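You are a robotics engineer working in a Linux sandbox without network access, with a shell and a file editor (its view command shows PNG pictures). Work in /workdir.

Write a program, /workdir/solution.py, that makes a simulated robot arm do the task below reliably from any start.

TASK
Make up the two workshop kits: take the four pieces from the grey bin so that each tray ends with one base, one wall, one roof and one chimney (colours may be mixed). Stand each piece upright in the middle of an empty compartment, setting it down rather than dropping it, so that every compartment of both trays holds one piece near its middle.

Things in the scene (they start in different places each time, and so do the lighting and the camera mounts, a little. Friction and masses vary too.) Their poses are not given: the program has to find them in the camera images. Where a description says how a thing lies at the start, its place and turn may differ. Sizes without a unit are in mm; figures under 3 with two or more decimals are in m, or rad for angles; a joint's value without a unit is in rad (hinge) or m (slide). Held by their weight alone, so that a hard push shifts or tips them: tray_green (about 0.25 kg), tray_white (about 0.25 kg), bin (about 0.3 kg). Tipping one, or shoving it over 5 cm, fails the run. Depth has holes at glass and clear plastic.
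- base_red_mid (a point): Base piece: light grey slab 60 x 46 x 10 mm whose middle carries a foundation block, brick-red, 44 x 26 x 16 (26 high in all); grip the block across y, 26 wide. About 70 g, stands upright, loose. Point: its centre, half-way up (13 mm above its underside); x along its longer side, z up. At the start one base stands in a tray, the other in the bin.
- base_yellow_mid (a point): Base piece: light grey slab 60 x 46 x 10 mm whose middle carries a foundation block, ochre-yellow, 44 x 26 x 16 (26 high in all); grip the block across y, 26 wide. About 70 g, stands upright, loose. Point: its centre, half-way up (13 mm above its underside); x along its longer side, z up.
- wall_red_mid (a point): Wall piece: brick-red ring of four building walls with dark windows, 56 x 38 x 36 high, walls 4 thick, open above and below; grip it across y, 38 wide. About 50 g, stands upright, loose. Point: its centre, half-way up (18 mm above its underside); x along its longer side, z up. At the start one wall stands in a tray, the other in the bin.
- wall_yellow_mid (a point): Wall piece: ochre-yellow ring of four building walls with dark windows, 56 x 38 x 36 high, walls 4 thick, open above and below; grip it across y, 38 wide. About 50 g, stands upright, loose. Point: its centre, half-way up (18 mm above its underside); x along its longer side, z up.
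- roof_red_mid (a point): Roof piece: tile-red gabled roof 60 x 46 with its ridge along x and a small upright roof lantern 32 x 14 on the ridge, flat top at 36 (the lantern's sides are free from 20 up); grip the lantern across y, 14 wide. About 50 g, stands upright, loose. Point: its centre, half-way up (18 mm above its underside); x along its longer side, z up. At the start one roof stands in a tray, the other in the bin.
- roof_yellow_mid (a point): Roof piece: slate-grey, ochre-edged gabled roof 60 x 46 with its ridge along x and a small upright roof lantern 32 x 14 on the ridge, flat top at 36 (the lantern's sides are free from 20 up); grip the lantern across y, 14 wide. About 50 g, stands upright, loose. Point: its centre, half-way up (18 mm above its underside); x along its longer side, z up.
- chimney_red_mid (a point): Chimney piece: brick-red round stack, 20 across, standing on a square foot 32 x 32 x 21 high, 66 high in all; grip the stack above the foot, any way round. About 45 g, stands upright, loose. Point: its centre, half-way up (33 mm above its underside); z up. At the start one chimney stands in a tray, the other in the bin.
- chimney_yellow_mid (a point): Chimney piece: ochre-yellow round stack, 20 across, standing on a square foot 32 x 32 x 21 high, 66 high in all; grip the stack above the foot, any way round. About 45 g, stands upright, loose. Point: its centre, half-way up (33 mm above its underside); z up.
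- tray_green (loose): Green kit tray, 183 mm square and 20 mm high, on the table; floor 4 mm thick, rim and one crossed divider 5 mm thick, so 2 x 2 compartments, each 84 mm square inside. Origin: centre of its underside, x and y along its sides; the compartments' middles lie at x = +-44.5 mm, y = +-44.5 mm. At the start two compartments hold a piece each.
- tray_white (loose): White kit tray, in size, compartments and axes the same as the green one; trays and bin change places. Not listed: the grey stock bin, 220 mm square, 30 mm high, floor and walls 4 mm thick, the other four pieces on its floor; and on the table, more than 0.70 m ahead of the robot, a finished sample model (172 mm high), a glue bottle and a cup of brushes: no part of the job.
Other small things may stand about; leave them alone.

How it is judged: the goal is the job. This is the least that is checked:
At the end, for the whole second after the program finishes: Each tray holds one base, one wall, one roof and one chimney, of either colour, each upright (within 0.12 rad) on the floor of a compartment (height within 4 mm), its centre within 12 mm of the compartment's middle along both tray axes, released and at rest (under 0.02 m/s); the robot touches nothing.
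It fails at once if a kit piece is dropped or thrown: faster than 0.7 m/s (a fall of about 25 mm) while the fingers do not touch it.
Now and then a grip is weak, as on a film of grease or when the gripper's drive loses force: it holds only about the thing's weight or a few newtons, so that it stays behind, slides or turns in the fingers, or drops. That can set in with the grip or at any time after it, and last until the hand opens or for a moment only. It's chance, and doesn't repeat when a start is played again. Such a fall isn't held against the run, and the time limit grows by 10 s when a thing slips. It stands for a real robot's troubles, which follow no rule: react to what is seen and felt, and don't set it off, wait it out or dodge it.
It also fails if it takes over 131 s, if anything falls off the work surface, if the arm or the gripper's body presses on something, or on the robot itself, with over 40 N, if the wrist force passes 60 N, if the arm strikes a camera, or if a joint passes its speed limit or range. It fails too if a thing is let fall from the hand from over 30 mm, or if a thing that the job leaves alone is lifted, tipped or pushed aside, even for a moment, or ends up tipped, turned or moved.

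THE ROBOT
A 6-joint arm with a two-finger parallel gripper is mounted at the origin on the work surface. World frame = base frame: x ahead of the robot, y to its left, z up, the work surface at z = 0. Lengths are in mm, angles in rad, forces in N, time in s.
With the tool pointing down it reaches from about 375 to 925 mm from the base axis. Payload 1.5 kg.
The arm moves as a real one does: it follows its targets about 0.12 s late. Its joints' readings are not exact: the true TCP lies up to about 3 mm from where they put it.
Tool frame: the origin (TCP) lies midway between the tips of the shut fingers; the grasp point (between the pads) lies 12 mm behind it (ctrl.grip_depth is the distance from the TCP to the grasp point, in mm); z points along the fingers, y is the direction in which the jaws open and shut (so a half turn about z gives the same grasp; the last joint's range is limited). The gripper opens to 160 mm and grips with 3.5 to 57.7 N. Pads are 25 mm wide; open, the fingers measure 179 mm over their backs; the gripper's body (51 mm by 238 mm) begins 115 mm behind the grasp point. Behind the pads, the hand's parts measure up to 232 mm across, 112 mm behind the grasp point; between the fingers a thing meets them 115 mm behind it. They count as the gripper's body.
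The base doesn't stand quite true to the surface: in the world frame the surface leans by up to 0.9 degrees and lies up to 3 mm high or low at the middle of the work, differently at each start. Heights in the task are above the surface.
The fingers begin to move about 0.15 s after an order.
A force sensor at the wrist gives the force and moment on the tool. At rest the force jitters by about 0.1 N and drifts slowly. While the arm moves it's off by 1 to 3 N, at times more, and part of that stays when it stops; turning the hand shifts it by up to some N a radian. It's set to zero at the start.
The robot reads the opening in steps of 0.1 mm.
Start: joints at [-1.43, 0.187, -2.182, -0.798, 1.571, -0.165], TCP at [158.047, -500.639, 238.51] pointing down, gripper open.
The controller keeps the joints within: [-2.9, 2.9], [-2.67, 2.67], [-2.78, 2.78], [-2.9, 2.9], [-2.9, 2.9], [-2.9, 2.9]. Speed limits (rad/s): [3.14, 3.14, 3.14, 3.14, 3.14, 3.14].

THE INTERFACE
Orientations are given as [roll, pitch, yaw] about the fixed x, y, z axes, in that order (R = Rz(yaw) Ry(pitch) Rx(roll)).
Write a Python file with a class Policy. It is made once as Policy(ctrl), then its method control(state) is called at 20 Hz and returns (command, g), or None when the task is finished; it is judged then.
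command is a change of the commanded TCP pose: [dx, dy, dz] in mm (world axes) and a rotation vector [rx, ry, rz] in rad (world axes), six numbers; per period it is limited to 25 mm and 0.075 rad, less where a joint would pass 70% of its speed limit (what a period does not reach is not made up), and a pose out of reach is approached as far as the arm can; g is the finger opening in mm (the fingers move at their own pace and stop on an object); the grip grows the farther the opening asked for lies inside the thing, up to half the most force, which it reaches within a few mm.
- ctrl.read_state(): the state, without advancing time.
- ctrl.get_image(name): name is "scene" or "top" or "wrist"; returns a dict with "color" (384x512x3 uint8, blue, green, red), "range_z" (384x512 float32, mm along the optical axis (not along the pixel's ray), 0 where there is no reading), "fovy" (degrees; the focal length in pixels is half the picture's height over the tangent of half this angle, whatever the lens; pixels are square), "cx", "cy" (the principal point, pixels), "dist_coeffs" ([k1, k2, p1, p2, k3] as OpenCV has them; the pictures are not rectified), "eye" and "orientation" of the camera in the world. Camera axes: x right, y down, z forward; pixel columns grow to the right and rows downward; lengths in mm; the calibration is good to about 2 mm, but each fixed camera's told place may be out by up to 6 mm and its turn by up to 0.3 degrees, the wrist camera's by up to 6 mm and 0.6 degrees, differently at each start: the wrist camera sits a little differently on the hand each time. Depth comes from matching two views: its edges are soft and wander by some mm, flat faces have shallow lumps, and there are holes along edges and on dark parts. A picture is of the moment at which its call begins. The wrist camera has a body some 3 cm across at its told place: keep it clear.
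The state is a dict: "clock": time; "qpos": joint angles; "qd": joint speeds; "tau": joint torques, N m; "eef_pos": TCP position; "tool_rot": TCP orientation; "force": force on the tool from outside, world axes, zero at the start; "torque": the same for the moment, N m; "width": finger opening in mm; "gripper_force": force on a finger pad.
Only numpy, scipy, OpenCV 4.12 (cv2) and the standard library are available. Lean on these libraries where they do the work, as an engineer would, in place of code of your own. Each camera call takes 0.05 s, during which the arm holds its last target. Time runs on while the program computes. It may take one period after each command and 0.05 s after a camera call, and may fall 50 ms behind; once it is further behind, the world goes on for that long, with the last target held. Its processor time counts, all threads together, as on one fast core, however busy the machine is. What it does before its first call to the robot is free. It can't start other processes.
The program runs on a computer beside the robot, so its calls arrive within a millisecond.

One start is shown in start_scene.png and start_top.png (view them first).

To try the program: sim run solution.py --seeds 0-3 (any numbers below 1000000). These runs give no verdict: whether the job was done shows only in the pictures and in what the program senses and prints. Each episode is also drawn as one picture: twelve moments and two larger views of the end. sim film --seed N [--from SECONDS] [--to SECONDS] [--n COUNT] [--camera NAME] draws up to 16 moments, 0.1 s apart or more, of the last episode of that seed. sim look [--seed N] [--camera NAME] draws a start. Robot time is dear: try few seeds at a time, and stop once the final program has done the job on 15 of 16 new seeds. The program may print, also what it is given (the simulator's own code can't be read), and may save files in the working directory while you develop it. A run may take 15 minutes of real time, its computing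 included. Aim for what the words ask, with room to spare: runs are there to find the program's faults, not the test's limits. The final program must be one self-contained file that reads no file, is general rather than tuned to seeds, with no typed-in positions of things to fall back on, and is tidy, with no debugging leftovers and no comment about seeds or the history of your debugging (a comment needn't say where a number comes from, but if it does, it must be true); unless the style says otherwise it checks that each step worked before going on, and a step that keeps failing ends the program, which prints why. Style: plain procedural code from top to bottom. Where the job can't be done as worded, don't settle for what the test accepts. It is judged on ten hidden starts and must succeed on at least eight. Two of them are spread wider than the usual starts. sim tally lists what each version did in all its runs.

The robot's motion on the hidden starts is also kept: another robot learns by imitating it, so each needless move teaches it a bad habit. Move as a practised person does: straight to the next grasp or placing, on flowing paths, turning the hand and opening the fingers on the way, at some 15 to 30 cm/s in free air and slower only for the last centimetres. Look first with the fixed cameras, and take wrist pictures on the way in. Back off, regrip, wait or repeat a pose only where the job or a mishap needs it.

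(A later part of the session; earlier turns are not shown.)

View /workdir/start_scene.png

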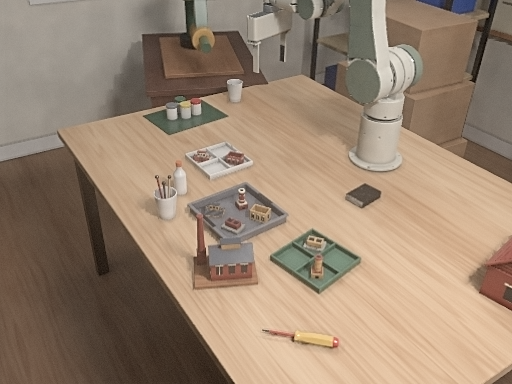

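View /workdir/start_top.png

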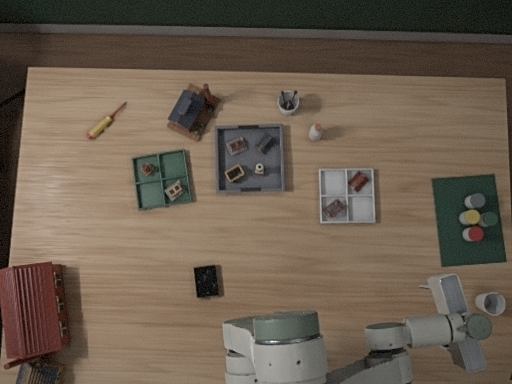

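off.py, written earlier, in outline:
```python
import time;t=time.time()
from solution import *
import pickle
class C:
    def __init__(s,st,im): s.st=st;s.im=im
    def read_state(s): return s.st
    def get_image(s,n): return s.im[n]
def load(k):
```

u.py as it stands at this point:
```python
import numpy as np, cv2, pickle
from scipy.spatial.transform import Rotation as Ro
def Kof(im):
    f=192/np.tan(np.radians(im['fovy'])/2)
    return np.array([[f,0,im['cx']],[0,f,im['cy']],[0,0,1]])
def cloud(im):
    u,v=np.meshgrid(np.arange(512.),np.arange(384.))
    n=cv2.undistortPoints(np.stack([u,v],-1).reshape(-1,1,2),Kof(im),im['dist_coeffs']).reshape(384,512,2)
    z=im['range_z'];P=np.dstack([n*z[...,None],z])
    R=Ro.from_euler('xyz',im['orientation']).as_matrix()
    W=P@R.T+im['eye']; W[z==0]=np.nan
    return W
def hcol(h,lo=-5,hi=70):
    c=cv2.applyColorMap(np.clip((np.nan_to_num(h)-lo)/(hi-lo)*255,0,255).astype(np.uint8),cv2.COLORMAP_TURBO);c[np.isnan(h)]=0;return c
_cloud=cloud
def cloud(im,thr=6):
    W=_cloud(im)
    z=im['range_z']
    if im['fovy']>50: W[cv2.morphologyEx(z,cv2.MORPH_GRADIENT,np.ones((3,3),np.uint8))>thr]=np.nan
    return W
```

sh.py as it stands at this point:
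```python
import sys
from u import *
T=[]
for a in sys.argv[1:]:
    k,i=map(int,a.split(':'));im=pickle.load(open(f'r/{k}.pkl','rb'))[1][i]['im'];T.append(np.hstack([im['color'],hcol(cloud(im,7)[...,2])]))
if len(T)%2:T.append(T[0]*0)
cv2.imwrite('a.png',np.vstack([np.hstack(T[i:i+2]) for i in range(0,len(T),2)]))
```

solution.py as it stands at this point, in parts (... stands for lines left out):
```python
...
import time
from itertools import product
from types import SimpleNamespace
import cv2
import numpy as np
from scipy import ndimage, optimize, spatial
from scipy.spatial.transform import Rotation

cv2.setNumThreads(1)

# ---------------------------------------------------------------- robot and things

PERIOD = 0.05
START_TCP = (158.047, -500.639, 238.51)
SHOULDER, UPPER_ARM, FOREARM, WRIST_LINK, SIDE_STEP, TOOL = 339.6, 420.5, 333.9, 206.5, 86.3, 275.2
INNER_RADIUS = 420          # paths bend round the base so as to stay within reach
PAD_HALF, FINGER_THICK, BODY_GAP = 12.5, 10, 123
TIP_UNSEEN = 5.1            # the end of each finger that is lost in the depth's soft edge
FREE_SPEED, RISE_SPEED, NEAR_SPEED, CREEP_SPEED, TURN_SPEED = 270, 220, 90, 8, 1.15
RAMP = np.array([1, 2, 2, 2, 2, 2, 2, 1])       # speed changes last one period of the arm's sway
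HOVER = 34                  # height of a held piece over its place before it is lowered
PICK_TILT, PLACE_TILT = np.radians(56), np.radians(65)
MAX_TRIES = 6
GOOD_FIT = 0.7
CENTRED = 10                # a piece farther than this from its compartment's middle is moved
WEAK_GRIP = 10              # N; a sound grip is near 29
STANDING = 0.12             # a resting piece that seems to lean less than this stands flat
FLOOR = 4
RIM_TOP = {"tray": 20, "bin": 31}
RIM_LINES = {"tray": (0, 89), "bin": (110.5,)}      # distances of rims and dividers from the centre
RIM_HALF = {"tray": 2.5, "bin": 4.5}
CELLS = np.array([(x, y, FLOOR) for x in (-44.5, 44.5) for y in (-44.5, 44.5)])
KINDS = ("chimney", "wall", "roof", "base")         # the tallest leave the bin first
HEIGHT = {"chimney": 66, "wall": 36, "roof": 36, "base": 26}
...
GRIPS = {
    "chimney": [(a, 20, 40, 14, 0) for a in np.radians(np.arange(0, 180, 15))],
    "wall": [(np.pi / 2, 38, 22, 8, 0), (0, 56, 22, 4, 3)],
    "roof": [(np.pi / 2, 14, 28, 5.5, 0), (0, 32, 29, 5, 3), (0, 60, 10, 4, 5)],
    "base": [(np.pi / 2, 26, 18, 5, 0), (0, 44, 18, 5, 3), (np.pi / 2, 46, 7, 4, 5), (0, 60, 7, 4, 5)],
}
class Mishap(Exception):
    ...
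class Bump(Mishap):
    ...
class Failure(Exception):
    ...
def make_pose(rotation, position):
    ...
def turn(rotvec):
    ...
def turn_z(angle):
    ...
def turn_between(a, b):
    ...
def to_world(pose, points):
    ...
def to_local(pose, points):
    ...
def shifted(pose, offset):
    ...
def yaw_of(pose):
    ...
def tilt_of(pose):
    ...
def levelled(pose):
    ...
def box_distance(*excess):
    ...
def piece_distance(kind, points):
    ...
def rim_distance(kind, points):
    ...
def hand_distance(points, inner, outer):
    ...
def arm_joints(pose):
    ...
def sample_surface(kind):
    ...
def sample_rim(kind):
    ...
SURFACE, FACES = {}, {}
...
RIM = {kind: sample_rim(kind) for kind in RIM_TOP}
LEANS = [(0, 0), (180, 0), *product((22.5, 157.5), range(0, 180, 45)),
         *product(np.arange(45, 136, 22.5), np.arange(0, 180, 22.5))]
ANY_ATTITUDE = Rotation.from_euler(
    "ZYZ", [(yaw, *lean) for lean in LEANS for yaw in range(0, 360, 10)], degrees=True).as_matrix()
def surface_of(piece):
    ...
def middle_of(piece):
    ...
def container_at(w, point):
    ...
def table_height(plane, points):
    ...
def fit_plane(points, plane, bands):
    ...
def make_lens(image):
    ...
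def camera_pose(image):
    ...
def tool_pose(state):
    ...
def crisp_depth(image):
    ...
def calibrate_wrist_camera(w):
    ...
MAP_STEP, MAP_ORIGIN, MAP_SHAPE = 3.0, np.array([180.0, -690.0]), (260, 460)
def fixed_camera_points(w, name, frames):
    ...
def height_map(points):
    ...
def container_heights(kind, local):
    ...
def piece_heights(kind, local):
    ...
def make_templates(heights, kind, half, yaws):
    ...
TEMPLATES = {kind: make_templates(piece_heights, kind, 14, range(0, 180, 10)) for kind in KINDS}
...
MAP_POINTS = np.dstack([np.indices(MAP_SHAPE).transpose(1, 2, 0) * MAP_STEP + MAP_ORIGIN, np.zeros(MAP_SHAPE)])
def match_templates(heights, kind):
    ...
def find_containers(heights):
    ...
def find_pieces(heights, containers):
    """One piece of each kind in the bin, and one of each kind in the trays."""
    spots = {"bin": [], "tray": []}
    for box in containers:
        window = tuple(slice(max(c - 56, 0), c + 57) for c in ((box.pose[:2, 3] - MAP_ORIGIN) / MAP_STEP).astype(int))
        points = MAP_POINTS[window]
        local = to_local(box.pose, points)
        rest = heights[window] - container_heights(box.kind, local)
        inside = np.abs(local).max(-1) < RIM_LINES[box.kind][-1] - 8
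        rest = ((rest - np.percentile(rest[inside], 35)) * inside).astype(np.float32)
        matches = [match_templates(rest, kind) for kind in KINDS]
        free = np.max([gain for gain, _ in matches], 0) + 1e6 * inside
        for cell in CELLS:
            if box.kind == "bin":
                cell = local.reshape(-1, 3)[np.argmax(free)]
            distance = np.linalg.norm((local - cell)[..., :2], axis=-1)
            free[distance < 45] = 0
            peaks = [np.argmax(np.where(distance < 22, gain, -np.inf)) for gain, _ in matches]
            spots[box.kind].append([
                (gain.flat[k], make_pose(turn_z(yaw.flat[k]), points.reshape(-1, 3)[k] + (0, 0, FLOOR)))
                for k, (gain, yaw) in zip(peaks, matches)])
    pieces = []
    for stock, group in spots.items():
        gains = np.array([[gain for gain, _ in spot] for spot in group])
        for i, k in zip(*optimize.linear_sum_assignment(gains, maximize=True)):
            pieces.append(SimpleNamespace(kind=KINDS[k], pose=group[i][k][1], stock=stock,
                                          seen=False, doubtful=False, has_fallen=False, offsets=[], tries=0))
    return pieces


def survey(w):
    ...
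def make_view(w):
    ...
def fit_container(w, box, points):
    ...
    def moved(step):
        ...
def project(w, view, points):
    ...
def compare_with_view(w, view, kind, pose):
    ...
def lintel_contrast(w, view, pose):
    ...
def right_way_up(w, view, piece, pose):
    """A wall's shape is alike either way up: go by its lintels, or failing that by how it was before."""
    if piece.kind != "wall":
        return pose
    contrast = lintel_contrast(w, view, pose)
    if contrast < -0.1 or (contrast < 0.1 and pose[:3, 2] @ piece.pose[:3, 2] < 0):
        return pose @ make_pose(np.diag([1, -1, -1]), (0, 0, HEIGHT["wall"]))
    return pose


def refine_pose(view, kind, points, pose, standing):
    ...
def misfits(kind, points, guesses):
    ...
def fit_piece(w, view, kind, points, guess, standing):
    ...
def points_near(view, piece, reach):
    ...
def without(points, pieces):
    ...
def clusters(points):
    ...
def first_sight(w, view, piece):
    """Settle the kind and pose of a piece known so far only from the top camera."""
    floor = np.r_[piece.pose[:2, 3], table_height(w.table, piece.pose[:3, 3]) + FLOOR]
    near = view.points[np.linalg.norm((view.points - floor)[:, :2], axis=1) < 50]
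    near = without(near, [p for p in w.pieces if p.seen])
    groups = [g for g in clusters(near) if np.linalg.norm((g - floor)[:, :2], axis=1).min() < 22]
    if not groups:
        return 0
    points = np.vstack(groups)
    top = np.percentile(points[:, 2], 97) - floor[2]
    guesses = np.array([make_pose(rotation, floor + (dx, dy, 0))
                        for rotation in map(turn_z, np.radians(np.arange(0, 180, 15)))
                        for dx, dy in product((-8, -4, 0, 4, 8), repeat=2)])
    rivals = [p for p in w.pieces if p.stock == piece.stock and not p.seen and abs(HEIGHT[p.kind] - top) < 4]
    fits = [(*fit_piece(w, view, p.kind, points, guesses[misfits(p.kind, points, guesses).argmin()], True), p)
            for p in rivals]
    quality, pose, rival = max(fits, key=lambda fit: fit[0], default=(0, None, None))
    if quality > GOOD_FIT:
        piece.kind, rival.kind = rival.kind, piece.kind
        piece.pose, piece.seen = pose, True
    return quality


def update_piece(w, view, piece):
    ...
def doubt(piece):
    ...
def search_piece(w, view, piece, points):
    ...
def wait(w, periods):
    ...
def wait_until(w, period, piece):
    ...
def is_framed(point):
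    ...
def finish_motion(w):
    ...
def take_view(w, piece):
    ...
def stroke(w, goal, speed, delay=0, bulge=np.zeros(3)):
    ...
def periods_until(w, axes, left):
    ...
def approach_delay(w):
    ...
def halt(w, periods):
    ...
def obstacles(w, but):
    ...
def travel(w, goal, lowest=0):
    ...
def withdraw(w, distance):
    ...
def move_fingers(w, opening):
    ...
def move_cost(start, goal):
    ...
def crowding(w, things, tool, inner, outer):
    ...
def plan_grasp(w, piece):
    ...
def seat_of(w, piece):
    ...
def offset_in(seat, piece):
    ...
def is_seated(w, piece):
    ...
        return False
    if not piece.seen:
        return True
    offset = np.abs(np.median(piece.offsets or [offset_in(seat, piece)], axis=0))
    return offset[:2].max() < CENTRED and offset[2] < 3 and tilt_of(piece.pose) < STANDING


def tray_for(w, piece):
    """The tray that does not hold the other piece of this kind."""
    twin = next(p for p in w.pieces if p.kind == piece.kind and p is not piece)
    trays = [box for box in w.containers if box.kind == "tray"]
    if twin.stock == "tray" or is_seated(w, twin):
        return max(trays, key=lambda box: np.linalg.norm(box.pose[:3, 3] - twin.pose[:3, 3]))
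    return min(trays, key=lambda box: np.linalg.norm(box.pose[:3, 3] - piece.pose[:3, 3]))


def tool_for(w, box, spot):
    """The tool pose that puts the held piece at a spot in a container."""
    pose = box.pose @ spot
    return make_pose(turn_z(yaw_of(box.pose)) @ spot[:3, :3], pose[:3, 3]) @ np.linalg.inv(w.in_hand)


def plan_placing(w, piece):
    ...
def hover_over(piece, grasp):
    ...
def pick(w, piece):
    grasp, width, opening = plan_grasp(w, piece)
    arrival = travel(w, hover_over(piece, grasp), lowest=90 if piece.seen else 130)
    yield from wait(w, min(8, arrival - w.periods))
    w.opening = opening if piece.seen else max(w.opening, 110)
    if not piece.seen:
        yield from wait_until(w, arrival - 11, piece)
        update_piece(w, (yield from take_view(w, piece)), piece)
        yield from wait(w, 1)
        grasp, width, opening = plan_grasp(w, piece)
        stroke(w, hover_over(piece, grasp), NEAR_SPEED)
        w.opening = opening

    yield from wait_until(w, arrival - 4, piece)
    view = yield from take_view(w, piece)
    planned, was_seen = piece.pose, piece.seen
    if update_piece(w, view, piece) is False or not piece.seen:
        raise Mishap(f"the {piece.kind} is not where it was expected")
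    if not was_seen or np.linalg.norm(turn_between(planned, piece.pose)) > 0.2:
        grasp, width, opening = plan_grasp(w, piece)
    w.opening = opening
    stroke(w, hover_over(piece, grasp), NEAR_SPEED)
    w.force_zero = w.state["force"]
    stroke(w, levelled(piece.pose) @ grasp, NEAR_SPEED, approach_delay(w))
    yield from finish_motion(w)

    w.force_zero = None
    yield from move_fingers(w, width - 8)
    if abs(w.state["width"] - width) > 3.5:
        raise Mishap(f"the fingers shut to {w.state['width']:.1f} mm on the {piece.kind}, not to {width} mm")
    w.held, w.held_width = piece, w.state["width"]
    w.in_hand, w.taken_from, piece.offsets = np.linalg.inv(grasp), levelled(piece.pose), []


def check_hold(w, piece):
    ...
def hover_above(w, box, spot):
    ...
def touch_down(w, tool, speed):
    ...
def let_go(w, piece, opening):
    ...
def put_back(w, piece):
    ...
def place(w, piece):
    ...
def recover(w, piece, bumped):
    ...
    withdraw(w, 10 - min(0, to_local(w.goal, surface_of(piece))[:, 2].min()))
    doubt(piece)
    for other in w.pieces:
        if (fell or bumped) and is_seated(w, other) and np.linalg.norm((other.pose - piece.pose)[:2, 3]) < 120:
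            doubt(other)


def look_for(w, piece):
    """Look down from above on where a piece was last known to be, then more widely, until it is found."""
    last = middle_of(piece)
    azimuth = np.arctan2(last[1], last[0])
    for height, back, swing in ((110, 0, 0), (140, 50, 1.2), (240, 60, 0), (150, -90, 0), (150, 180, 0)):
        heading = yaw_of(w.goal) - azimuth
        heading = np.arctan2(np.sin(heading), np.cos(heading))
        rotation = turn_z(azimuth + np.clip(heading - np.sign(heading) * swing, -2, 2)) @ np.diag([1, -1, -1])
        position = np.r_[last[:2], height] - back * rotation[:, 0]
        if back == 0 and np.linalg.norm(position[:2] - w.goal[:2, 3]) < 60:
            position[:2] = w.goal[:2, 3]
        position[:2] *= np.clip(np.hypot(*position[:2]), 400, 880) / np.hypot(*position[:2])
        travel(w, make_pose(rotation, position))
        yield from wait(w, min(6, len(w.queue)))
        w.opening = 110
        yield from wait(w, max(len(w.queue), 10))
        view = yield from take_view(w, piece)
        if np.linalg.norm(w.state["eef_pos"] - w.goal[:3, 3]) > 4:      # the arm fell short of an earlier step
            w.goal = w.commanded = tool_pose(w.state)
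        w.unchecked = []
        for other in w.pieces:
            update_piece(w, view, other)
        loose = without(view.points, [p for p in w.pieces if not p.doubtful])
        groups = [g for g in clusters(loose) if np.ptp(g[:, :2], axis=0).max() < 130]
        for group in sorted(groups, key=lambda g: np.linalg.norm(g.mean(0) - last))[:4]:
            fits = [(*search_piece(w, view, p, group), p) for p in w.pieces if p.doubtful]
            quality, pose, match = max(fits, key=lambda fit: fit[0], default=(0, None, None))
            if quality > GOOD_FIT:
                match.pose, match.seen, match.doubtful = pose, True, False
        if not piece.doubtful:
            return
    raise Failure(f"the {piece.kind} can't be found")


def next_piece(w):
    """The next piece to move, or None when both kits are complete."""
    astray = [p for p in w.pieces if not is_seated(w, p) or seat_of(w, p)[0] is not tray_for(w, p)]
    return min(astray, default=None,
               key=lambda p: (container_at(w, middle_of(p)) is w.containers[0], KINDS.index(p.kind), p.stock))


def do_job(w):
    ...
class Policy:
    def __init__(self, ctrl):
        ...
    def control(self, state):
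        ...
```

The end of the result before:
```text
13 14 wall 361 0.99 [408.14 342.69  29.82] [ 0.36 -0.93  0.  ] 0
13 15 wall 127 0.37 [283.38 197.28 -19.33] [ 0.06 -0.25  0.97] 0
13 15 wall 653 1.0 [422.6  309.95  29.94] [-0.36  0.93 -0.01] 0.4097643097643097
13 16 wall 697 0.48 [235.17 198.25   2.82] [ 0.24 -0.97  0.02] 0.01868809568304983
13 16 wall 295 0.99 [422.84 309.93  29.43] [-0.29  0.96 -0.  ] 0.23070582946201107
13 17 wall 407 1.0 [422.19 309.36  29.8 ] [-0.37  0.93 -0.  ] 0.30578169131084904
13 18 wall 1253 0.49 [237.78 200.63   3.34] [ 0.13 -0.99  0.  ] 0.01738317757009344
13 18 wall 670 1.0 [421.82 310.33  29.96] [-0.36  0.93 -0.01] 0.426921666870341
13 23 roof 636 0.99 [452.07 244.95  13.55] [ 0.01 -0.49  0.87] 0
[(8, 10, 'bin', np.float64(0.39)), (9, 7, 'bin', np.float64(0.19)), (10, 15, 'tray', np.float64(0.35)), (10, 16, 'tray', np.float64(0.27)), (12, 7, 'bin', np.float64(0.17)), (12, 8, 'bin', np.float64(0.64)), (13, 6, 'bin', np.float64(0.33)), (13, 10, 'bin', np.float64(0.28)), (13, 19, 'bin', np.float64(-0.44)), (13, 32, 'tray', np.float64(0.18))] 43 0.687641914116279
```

```bash
cd /workdir; cat edh.py - > ed8.py <<'E'
rep("spots[box.kind].append([\n                (gain.flat[k], make_pose(turn_z(yaw.flat[k]), points.reshape(-1, 3)[k] + (0, 0, FLOOR)))\n",
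    "spots[box.kind].append([\n                (gain.flat[k], make_pose(turn_z(yaw.flat[k]), points.reshape(-1, 3)[k] + (0, 0, FLOOR)), box)\n")
between("    for stock, group in spots","    return pieces",'''    for group in spots.values():
        gains = np.array([[option[0] for option in spot] for spot in group])
        for i, k in zip(*optimize.linear_sum_assignment(gains, maximize=True)):
            _, pose, box = group[i][k]
            pieces.append(SimpleNamespace(kind=KINDS[k], pose=pose, home=box, seen=False, doubtful=False,
                                          has_fallen=False, offsets=[], tries=0))
''')
rep("p.stock == piece.stock","p.home.kind == piece.home.kind")
between("def tray_for","def tool_for",'''def tray_for(w, piece):
    """The tray that a piece started in or, for a piece from the bin, the tray that lacks its kind."""
    if piece.home.kind == "tray":
        return piece.home
    twin = next(p for p in w.pieces if p.kind == piece.kind and p is not piece)
    return next(box for box in w.containers if box.kind == "tray" and box is not twin.home)


''')
rep("KINDS.index(p.kind), p.stock))","KINDS.index(p.kind)))")
rep('''    if not was_seen or np.linalg.norm(turn_between(planned, piece.pose)) > 0.2:
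        grasp''','''    if was_seen and np.linalg.norm(turn_between(planned, piece.pose)) > 0.5:
        raise Mishap(f"the {piece.kind} does not lie as expected")
    if not was_seen:
        grasp''')
between("def look_for","def next_piece",'''def go_and_look(w, piece, height, back, swing):
    """Take a picture from above where a piece was last known to be, with the fingers out of the way."""
    last = middle_of(piece)
    azimuth = np.arctan2(last[1], last[0])
    heading = np.angle(np.exp(1j * (yaw_of(w.goal) - azimuth)))
    rotation = turn_z(azimuth + np.clip(heading - np.sign(heading) * swing, -2, 2)) @ DOWN
    position = np.r_[last[:2], height] - back * rotation[:, 0]
    if back == 0 and np.linalg.norm(position[:2] - w.goal[:2, 3]) < 40:
        position[:2] = w.goal[:2, 3]
    position[:2] *= np.clip(np.hypot(*position[:2]), 400, 880) / np.hypot(*position[:2])
    travel(w, make_pose(rotation, position))
    yield from wait(w, 6)
    w.opening = 110
    yield from wait(w, max(len(w.queue), 8))
    view = yield from take_view(w, piece)
    w.unchecked = []
    if np.linalg.norm(w.state["eef_pos"] - w.goal[:3, 3]) > 5:      # the arm fell short of an earlier step
        w.goal = w.commanded = tool_pose(w.state)
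    return view


def look_for(w, piece):
    """Look from one place after another until the piece is found; refit all else that is in view."""
    for outlook in ((115, 0, 0), (140, 50, 0.8), (240, 60, 0), (150, -90, 0), (150, 180, 0), (140, 40, 1.5)):
        view = yield from go_and_look(w, piece, *outlook)
        missing = [p for p in w.pieces if update_piece(w, view, p) is False or p is piece]
        loose = without(view.points, [p for p in w.pieces if not (p.doubtful and any(p is m for m in missing))])
        groups = [g for g in clusters(loose) if np.ptp(g[:, :2], axis=0).max() < 130]
        for group in sorted(groups, key=lambda g: np.linalg.norm(g.mean(0) - middle_of(piece)))[:3]:
            fits = [(*search_piece(w, view, p, group), p) for p in missing if p.doubtful]
            quality, pose, match = max(fits, key=lambda fit: fit[0], default=(0, None, None))
            if quality > GOOD_FIT:
                match.pose, match.seen = pose, True
                match.doubtful = compare_with_view(w, view, match.kind, pose)[0] < 0.8
        if not piece.doubtful:
            return
    raise Failure(f"the {piece.kind} can't be found")


''')
rep("np.diag([1, -1, -1])","DOWN",0)
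rep("PERIOD = 0.05\n","PERIOD = 0.05\nDOWN = np.diag([1, -1, -1])\n")
open('solution.py','w').write(s)
E
python3 ed8.py; sed -i "s/piece.stock/piece.home.kind/; s/p.stock/p.home.kind/" dbg_tail.py
cat > o7.py <<'E'
from off import *
from u import hcol
T=[]
for k in range(12):
    w=load(k);I=np.full((400,640,3),255,np.uint8)
    f=lambda p:(int(320-p[1]/2),int((1000-p[0])/2))
    for p in w.clutter[np.argsort(w.clutter[:,2])]: cv2.circle(I,f(p),2,(0,0,255) if p[2]>130 else (0,160,255) if p[2]>100 else (180,180,180),-1)
    for p in obstacles(w,None): cv2.circle(I,f(p),0,(0,100,0))
    T.append(I)
    c=w.clutter[w.clutter[:,0]>700];print(k,[int(c[(c[:,1]>a)&(c[:,1]<b),2].max(initial=0)) for a,b in((50,400),(-170,50),(-400,-170))])
cv2.imwrite('a.png',np.vstack([np.hstack(T[i:i+3]) for i in range(0,12,3)]))
E
OMP_NUM_THREADS=1 python3 o7.py; cat solution.py dbg_tail.py inj.py > dbgi.py; sim run dbgi.py --seeds 12-15
```

View /workdir/a.png

```text
import 1.0241410732269287
0 [171, 132, 119]
1 [171, 130, 127]
2 [170, 130, 123]
3 [169, 131, 123]
4 [168, 130, 119]
5 [170, 133, 125]
6 [173, 127, 121]
7 [175, 127, 119]
8 [171, 132, 117]
9 [172, 129, 118]
10 [174, 124, 120]
11 [170, 126, 126]
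seed 12: ran (40.31 s, 5.41 s of it while the program computed)
  peaks (forces smoothed over 0.04 s; joint_speed as a share of its limit): {'wrist_N': 5.17, 'joint_speed': 0.7}
  printed:
    6.8 inject chimney [485.51 279.96  91.57]
    7.2 s: the chimney slipped out of the fingers
    28.9 inject wall [399.75 316.7   62.97]
    29.4 s: the wall slipped out of the fingers
    stopped: there is no safe grip on the wall where it lies
    chimney/bin (2, [0.9, -2.8, 0.1]) t0.00; roof/bin None t0.00; base/bin None t0.00; wall/bin None t1.56
    base/tray (1, [4.5, -3.8, 0.0]) t0.00; chimney/tray (1, [-2.4, -2.1, -0.3]) t0.00; roof/tray (2, [4.7, 2.6, 0.0]) t0.01; wall/tray (2, [-5.1, 3.3, 0.2]) t0.01
    log 15
seed 13: ran (63.34 s, 1.79 s of it while the program computed)
  peaks (forces smoothed over 0.04 s; joint_speed as a share of its limit): {'wrist_N': 7.17, 'joint_speed': 0.67}
  printed:
    6.8 inject chimney [475.28  41.62  88.72]
    7.3 s: the chimney slipped out of the fingers
    29.3 inject wall [ 421.85 -282.41   29.69]
    40.1 inject roof [542.47 244.24  83.17]
    40.6 s: the roof slipped out of the fingers
    53.2 inject base [511.24 185.32  74.03]
    53.7 s: the base slipped out of the fingers
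    both kits are complete
    chimney/bin (2, [1.5, 0.1, -0.0]) t0.00; roof/bin (1, [1.1, -0.9, -0.0]) t0.01; base/bin (2, [0.5, -1.2, -0.0]) t0.00; wall/bin (1, [1.6, -0.9, 0.0]) t0.00
    base/tray (1, [-4.3, 2.4, -0.0]) t0.00; chimney/tray (1, [-0.2, 2.5, 0.0]) t0.01; wall/tray (2, [0.2, -0.5, -0.1]) t0.00; roof/tray (2, [2.2, 4.1, -0.2]) t0.00
    log 16
seed 14: ran (72.88 s, 2.83 s of it while the program computed)
  peaks (forces smoothed over 0.04 s; joint_speed as a share of its limit): {'wrist_N': 5.96, 'joint_speed': 0.56}
  printed:
    6.9 inject chimney [557.93 141.37  88.05]
    7.5 s: the chimney slipped out of the fingers
    13.9 s: the chimney slipped out of the fingers
    36.6 inject wall [507.31  94.5   65.03]
    37.1 s: the wall slipped out of the fingers
    49.1 inject roof [552.71 283.14  73.01]
    49.6 s: the roof slipped out of the fingers
    61.7 inject base [464.88 364.95 107.05]
    62.2 s: the base slipped out of the fingers
    both kits are complete
    chimney/bin (1, [0.9, 0.7, -0.1]) t0.00; roof/bin (1, [0.3, 0.7, -0.1]) t0.00; base/bin (2, [1.3, -0.2, 0.2]) t0.00; wall/bin (2, [1.0, -0.7, 0.1]) t0.01
    base/tray (1, [-3.3, 3.8, -0.0]) t0.00; wall/tray (1, [0.6, -1.0, 0.0]) t0.00; roof/tray (2, [-0.5, 2.5, -0.1]) t0.01; chimney/tray (2, [-2.4, 0.5, 0.1]) t0.00
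    log 17
seed 15: ran (9.41 s, 1.61 s of it while the program computed)
  peaks (forces smoothed over 0.04 s; joint_speed as a share of its limit): {'wrist_N': 4.11, 'joint_speed': 0.18}
  printed:
    4.9 inject chimney [ 470.61 -174.34   73.5 ]
    5.6 s: planning afresh where to put the chimney
    6.0 s: the chimney slipped out of the fingers
    stopped: there is no safe grip on the chimney where it lies
    chimney/bin (2, [-21.5, -25.4, 19.3]) t1.71; roof/bin None t0.00; base/bin None t0.00; wall/bin None t0.00
    wall/tray? (1, [-0.8, -1.9, -0.0]) t0.00; chimney/tray? (1, [4.3, 2.7, -0.0]) t0.00; roof/tray (2, [3.4, -1.0, -0.3]) t0.00; base/tray (2, [4.1, -0.1, -0.1]) t0.00
    log 14
seed 12 drawn, picture: /workdir/pics/film_33_12.png
seed 13 drawn, picture: /workdir/pics/film_33_13.png
seed 14 drawn, picture: /workdir/pics/film_33_14.png
seed 15 drawn, picture: /workdir/pics/film_33_15.png
4 run
```

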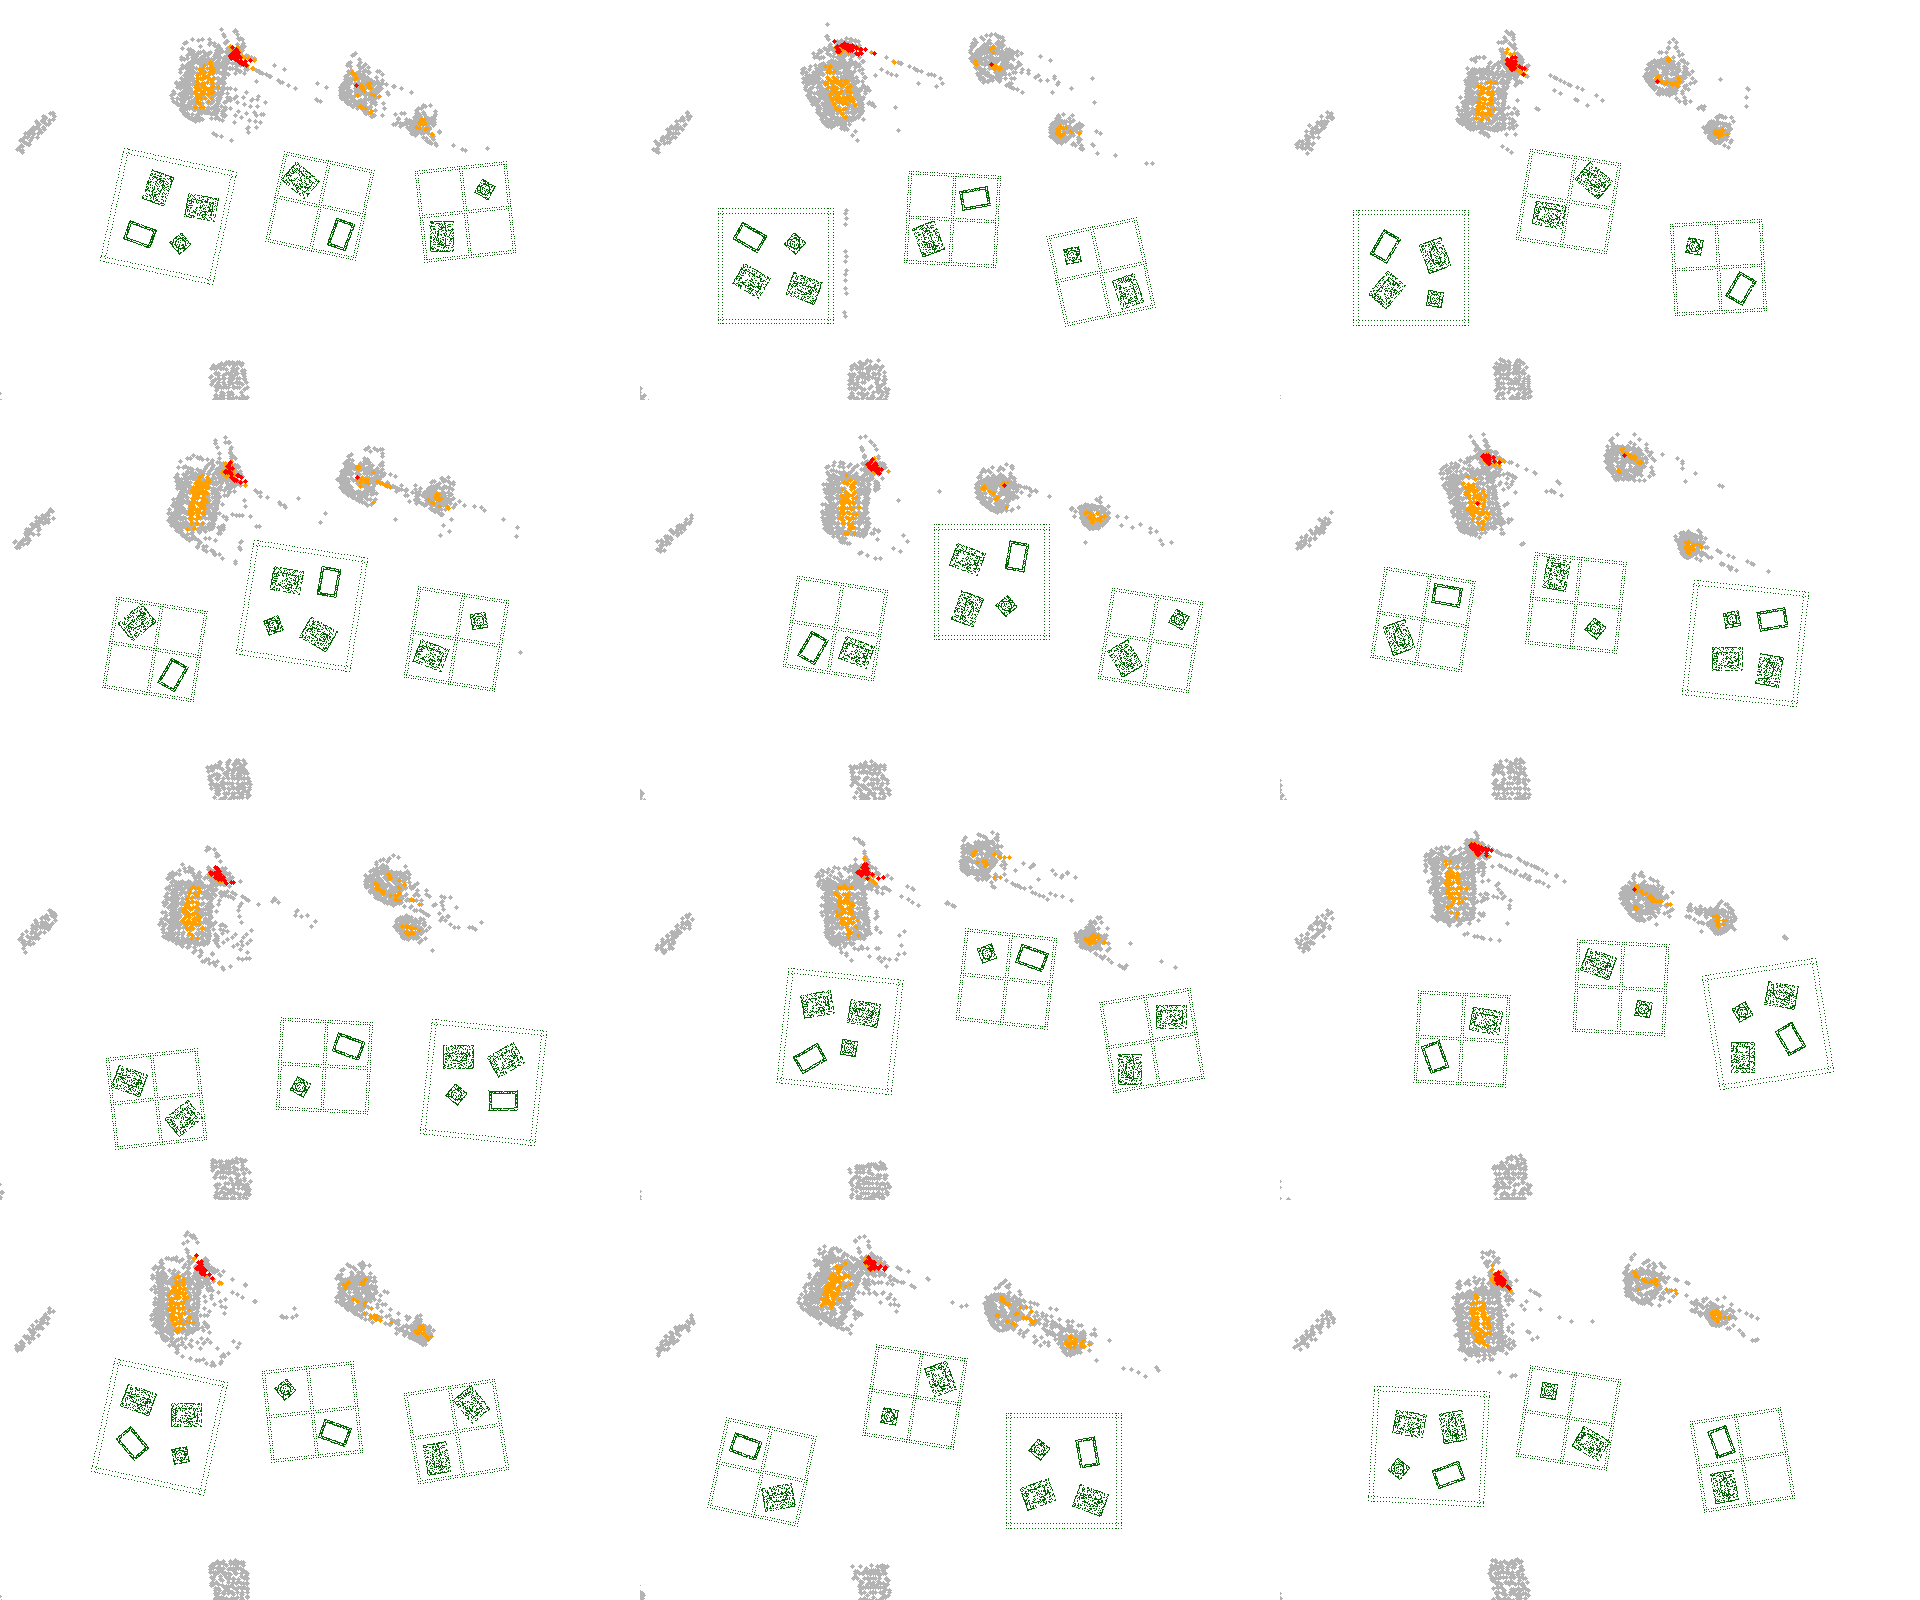

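```bash
cd /workdir; f(){ grep -v -e " q=\(0.9\|1\).*yaw" $1 | cut -c1-120; }; f r/15.txt | tail -n +8; echo; f r/14.txt | tail -12; echo; f r/17.txt | sed -n 8,45p;  echo; f r/16.txt | sed -n 8,40p; python3 - <<'E'
import pickle,os,numpy as np
n=[len(pickle.load(open(f'r/{k}.pkl','rb'))[1])-1 for k in (14,15)]
os.system(f'python3 sh.py 14:{n[0]} 15:{n[1]}')
for k in (15,16,17):
    L=pickle.load(open(f'r/{k}.pkl','rb'))[0]
    print(k,[(round(s['clock'],1),int(np.abs(s['qd']).argmax()),np.round(s['qpos'],1).tolist()) for s,r,t,h in L if np.abs(s['qd']).max()>1.9][::4]); print([(round(s['clock'],1),round(t,2)) for s,r,t,h in L if t>.1])
E
```

View /workdir/a.png

```text
5.55 move_fingers [12.0]
5.90 place ['chimney']
7.25 recover ['chimney', 0.0]
7.60 look_for ['chimney']
9.20 view 4 [True, True, True]
      fit chimney n=0 q=0.00 [485.53 239.84  65.19] yaw 2.86 tilt 0.00 d=[0. 0. 0.]
      NOT FOUND chimney [1.   0.   0.81]
      SEARCH chimney n=608 q=1.00 [462.73 160.37  17.  ] up [-0.76 -0.63 -0.15] tilt 1.73
9.30 pick ['chimney']
11.46 view 5 [True, True, True]
12.41 move_fingers [12.0]
12.76 place ['chimney']
14.71 view 6 [True, True, True]
14.81 touch_down ['', 90.0]
15.96 move_fingers [31.2]
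16.31 view 7 [True, True, True]
      fit chimney n=118 q=0.18 [491.97 333.04   3.59] yaw -1.07 tilt 0.61 d=[ 8.27  4.87 -4.18]
      NOT FOUND chimney [0.86 0.   0.05]
16.41 look_for ['chimney']
18.16 view 8 [True, True, True]
      fit chimney n=41 q=0.05 [488.89 333.78   2.68] yaw -0.89 tilt 0.82 d=[ 8.98  7.47 -5.77]
      NOT FOUND chimney [0.83 0.01 0.52]
      SEARCH chimney n=283 q=1.00 [488.18 331.43   1.43] up [-0.  0.  1.] tilt 0.00
18.26 pick ['chimney']
18.93 view 9 [True, True, True]
20.07 move_fingers [12.0]
20.43 place ['chimney']
23.12 view 10 [True, True, True]
23.23 touch_down ['', 90.0]
23.98 move_fingers [31.3]
24.32 view 11 [True, True, True]
24.43 pick ['wall']
27.02 view 12 [True, True, True]
27.98 move_fingers [30.0]
28.32 place ['wall']
29.43 recover ['wall', 0.0]
29.77 look_for ['wall']
31.12 view 13 [True, True, True]
      fit wall n=0 q=0.00 [412.89 295.37  51.58] yaw 1.50 tilt 0.00 d=[0. 0. 0.]
      NOT FOUND wall [1.   0.   0.79]
      SEARCH wall n=858 q=0.99 [449.92 311.88  20.25] up [ 0.21  0.98 -0.  ] tilt 1.57
      SEARCH wall n=75 q=0.09 [541.29 383.29  -8.48] up [ 0.15 -0.    0.99] tilt 0.15
34.17 view 14 [True, True, True]
      SEARCH wall n=693 q=1.00 [449.37 312.18  20.61] up [ 0.24  0.97 -0.01] tilt 1.58
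36.65 view 15 [True, True, True]
      SEARCH wall n=357 q=0.99 [448.21 312.44  19.82] up [0.24 0.97 0.01] tilt 1.56
      SEARCH wall n=292 q=0.88 [232.96 184.63   3.61] up [ 0.98  0.18 -0.02] tilt 1.59
38.91 view 16 [True, True, True]
      fit wall n=633 q=0.89 [232.44 180.77   3.11] yaw -1.38 tilt 1.56 d=[-0.52 -3.86 -0.51]
39.01 pick ['wall']

3.62 place ['chimney']
5.17 view 2 [True, False, True]
      fit chimney n=393 q=0.03 [ 488.87 -101.05   46.64] yaw 1.06 tilt 0.03 d=[-3.29 11.48 -1.64]
      SEARCH chimney n=625 q=1.00 [ 492.11 -114.49   16.98] up [-0.02  0.14  0.99] tilt 0.14
6.01 recover ['chimney', 0.0]
6.36 look_for ['chimney']
7.11 view 3 [True, False, True]
      fit chimney n=0 q=0.00 [ 492.82 -111.35   47.71] yaw 0.74 tilt 0.00 d=[0. 0. 0.]
      NOT FOUND chimney [1.   0.   0.75]
      fit wall n=749 q=0.01 [506.19  14.43   2.78] yaw 2.39 tilt 0.00 d=[-4.01  9.98  0.58]
      SEARCH chimney n=486 q=0.98 [ 484.1  -102.2    18.67] up [ 0.01  0.99 -0.14] tilt 1.71
7.21 pick ['chimney']

4.02 view 4 [True, True, True]
5.27 move_fingers [12.0]
5.62 place ['chimney']
7.12 view 5 [True, True, True]
7.22 touch_down ['', 90.0]
7.47 recover ['chimney', 0.0]
7.82 look_for ['chimney']
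8.77 view 6 [True, True, True]
      fit chimney n=0 q=0.00 [586.23  99.64  61.81] yaw 0.33 tilt 0.00 d=[0. 0. 0.]
      NOT FOUND chimney [1.   0.   0.92]
      SEARCH chimney n=572 q=0.98 [598.58  57.91  19.26] up [-0.66 -0.72  0.2 ] tilt 1.37
8.87 look_for ['base']
10.09 view 7 [True, True, True]
10.19 pick ['chimney']
12.25 view 8 [True, True, True]
13.25 move_fingers [12.0]
13.60 place ['chimney']
13.95 recover ['chimney', 0.0]
14.30 look_for ['chimney']
15.15 view 9 [True, True, True]
15.25 pick ['chimney']
15.88 view 10 [True, True, True]
16.77 move_fingers [12.0]
17.12 place ['chimney']
18.98 view 11 [True, True, True]
19.07 touch_down ['', 90.0]
      fit roof n=14 q=0.00 [ 452.76 -336.11    4.4 ] yaw -0.01 tilt 0.00 d=[0. 0. 0.]
      NOT FOUND roof [0.73 0.05 0.07]
20.27 move_fingers [31.2]
20.62 view 12 [True, True, True]
      fit chimney n=479 q=0.53 [441.84 290.61   5.77] yaw -0.19 tilt 0.50 d=[-2.29  6.84  1.07]
      NOT FOUND chimney [1.   0.04 0.04]
20.73 look_for ['chimney']
      fit chimney n=29 q=0.00 [ 519.42 -240.12    1.24] yaw 1.83 tilt 0.00 d=[0. 0. 0.]
      NOT FOUND chimney [0.99 0.17 0.  ]
      fit wall n=197 q=0.84 [612.21 -21.5   -0.62] yaw 1.30 tilt 0.00 d=[ 0.3  -1.35 -0.12]
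22.52 view 13 [True, True, True]
      fit chimney n=74 q=0.54 [439.44 286.33  -0.39] yaw -0.17 tilt 0.13 d=[ 0.16  3.97 -5.5 ]

3.92 view 4 [True, True, True]
      fit roof n=367 q=0.01 [451.53 292.76   9.41] yaw 1.62 tilt 0.00 d=[6.54 4.78 4.52]
5.12 move_fingers [12.0]
5.47 place ['chimney']
7.33 recover ['chimney', 0.0]
7.67 look_for ['chimney']
9.28 view 5 [True, True, True]
      fit chimney n=0 q=0.00 [478.54   1.74  63.04] yaw 0.53 tilt 0.00 d=[0. 0. 0.]
      NOT FOUND chimney [1.   0.   0.97]
      SEARCH chimney n=610 q=1.00 [448.82 -63.23  19.33] up [-0.86 -0.48 -0.14] tilt 1.71
9.38 pick ['chimney']
11.28 view 6 [True, True, True]
12.18 move_fingers [12.0]
12.53 place ['chimney']
14.78 view 7 [True, True, True]
14.88 touch_down ['', 90.0]
16.13 move_fingers [31.3]
16.48 view 8 [True, True, True]
      fit chimney n=620 q=0.50 [474.64 219.16   6.65] yaw -1.98 tilt 0.46 d=[ 6.49 -2.87 -1.99]
      NOT FOUND chimney [1.   0.03 0.01]
16.58 look_for ['chimney']
18.38 view 9 [True, True, True]
      fit chimney n=71 q=0.37 [467.3  220.74   3.76] yaw -1.95 tilt 0.14 d=[ 3.13 -1.92 -5.5 ]
      NOT FOUND chimney [0.88 0.02 0.27]
      SEARCH chimney n=316 q=0.99 [470.63 220.22   4.7 ] up [-0. -0.  1.] tilt 0.00
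19.87 view 10 [True, True, True]
19.97 pick ['chimney']
20.52 view 11 [True, True, True]
21.67 move_fingers [12.0]
22.02 place ['chimney']
24.52 view 12 [True, True, True]
24.62 touch_down ['', 90.0]
25.47 move_fingers [31.3]
15 [(13.8, 3, [0.1, 0.4, -2.6, -1.5, 1.6, -0.5]), (14.0, 3, [0.2, 0.4, -2.4, -1.1, 1.5, -0.4]), (14.2, 3, [0.3, 0.4, -2.1, -0.6, 1.5, -0.3]), (14.4, 3, [0.4, 0.6, -1.8, -0.2, 1.5, -0.2]), (14.6, 3, [0.4, 0.8, -1.4, 0.2, 1.5, -0.1]), (17.2, 2, [0.5, 1.1, -0.8, 0.7, 1.5, -0.0]), (17.4, 3, [0.5, 0.9, -1.2, 0.3, 1.5, -0.0]), (17.6, 3, [0.5, 0.7, -1.5, -0.1, 1.5, -0.1]), (17.8, 3, [0.5, 0.6, -1.8, -0.5, 1.5, -0.1])]
[(0.0, 1.08), (9.3, 0.93), (18.3, 0.63), (31.2, 2.67), (34.3, 2.07), (36.8, 2.33)]
16 [(13.6, 3, [-0.5, 0.4, -2.7, -1.6, 1.7, -0.9]), (13.8, 3, [-0.3, 0.3, -2.5, -1.2, 1.7, -0.7])]
[(0.0, 1.1), (3.7, 0.13), (9.4, 0.64), (18.5, 0.51), (42.3, 0.73), (55.5, 0.94)]
17 []
[(0.0, 0.93), (3.8, 0.16), (8.9, 0.72), (10.2, 0.46), (15.2, 0.45), (22.6, 0.52), (25.4, 0.17), (38.9, 0.6), (51.4, 1.04), (64.0, 0.93)]
```

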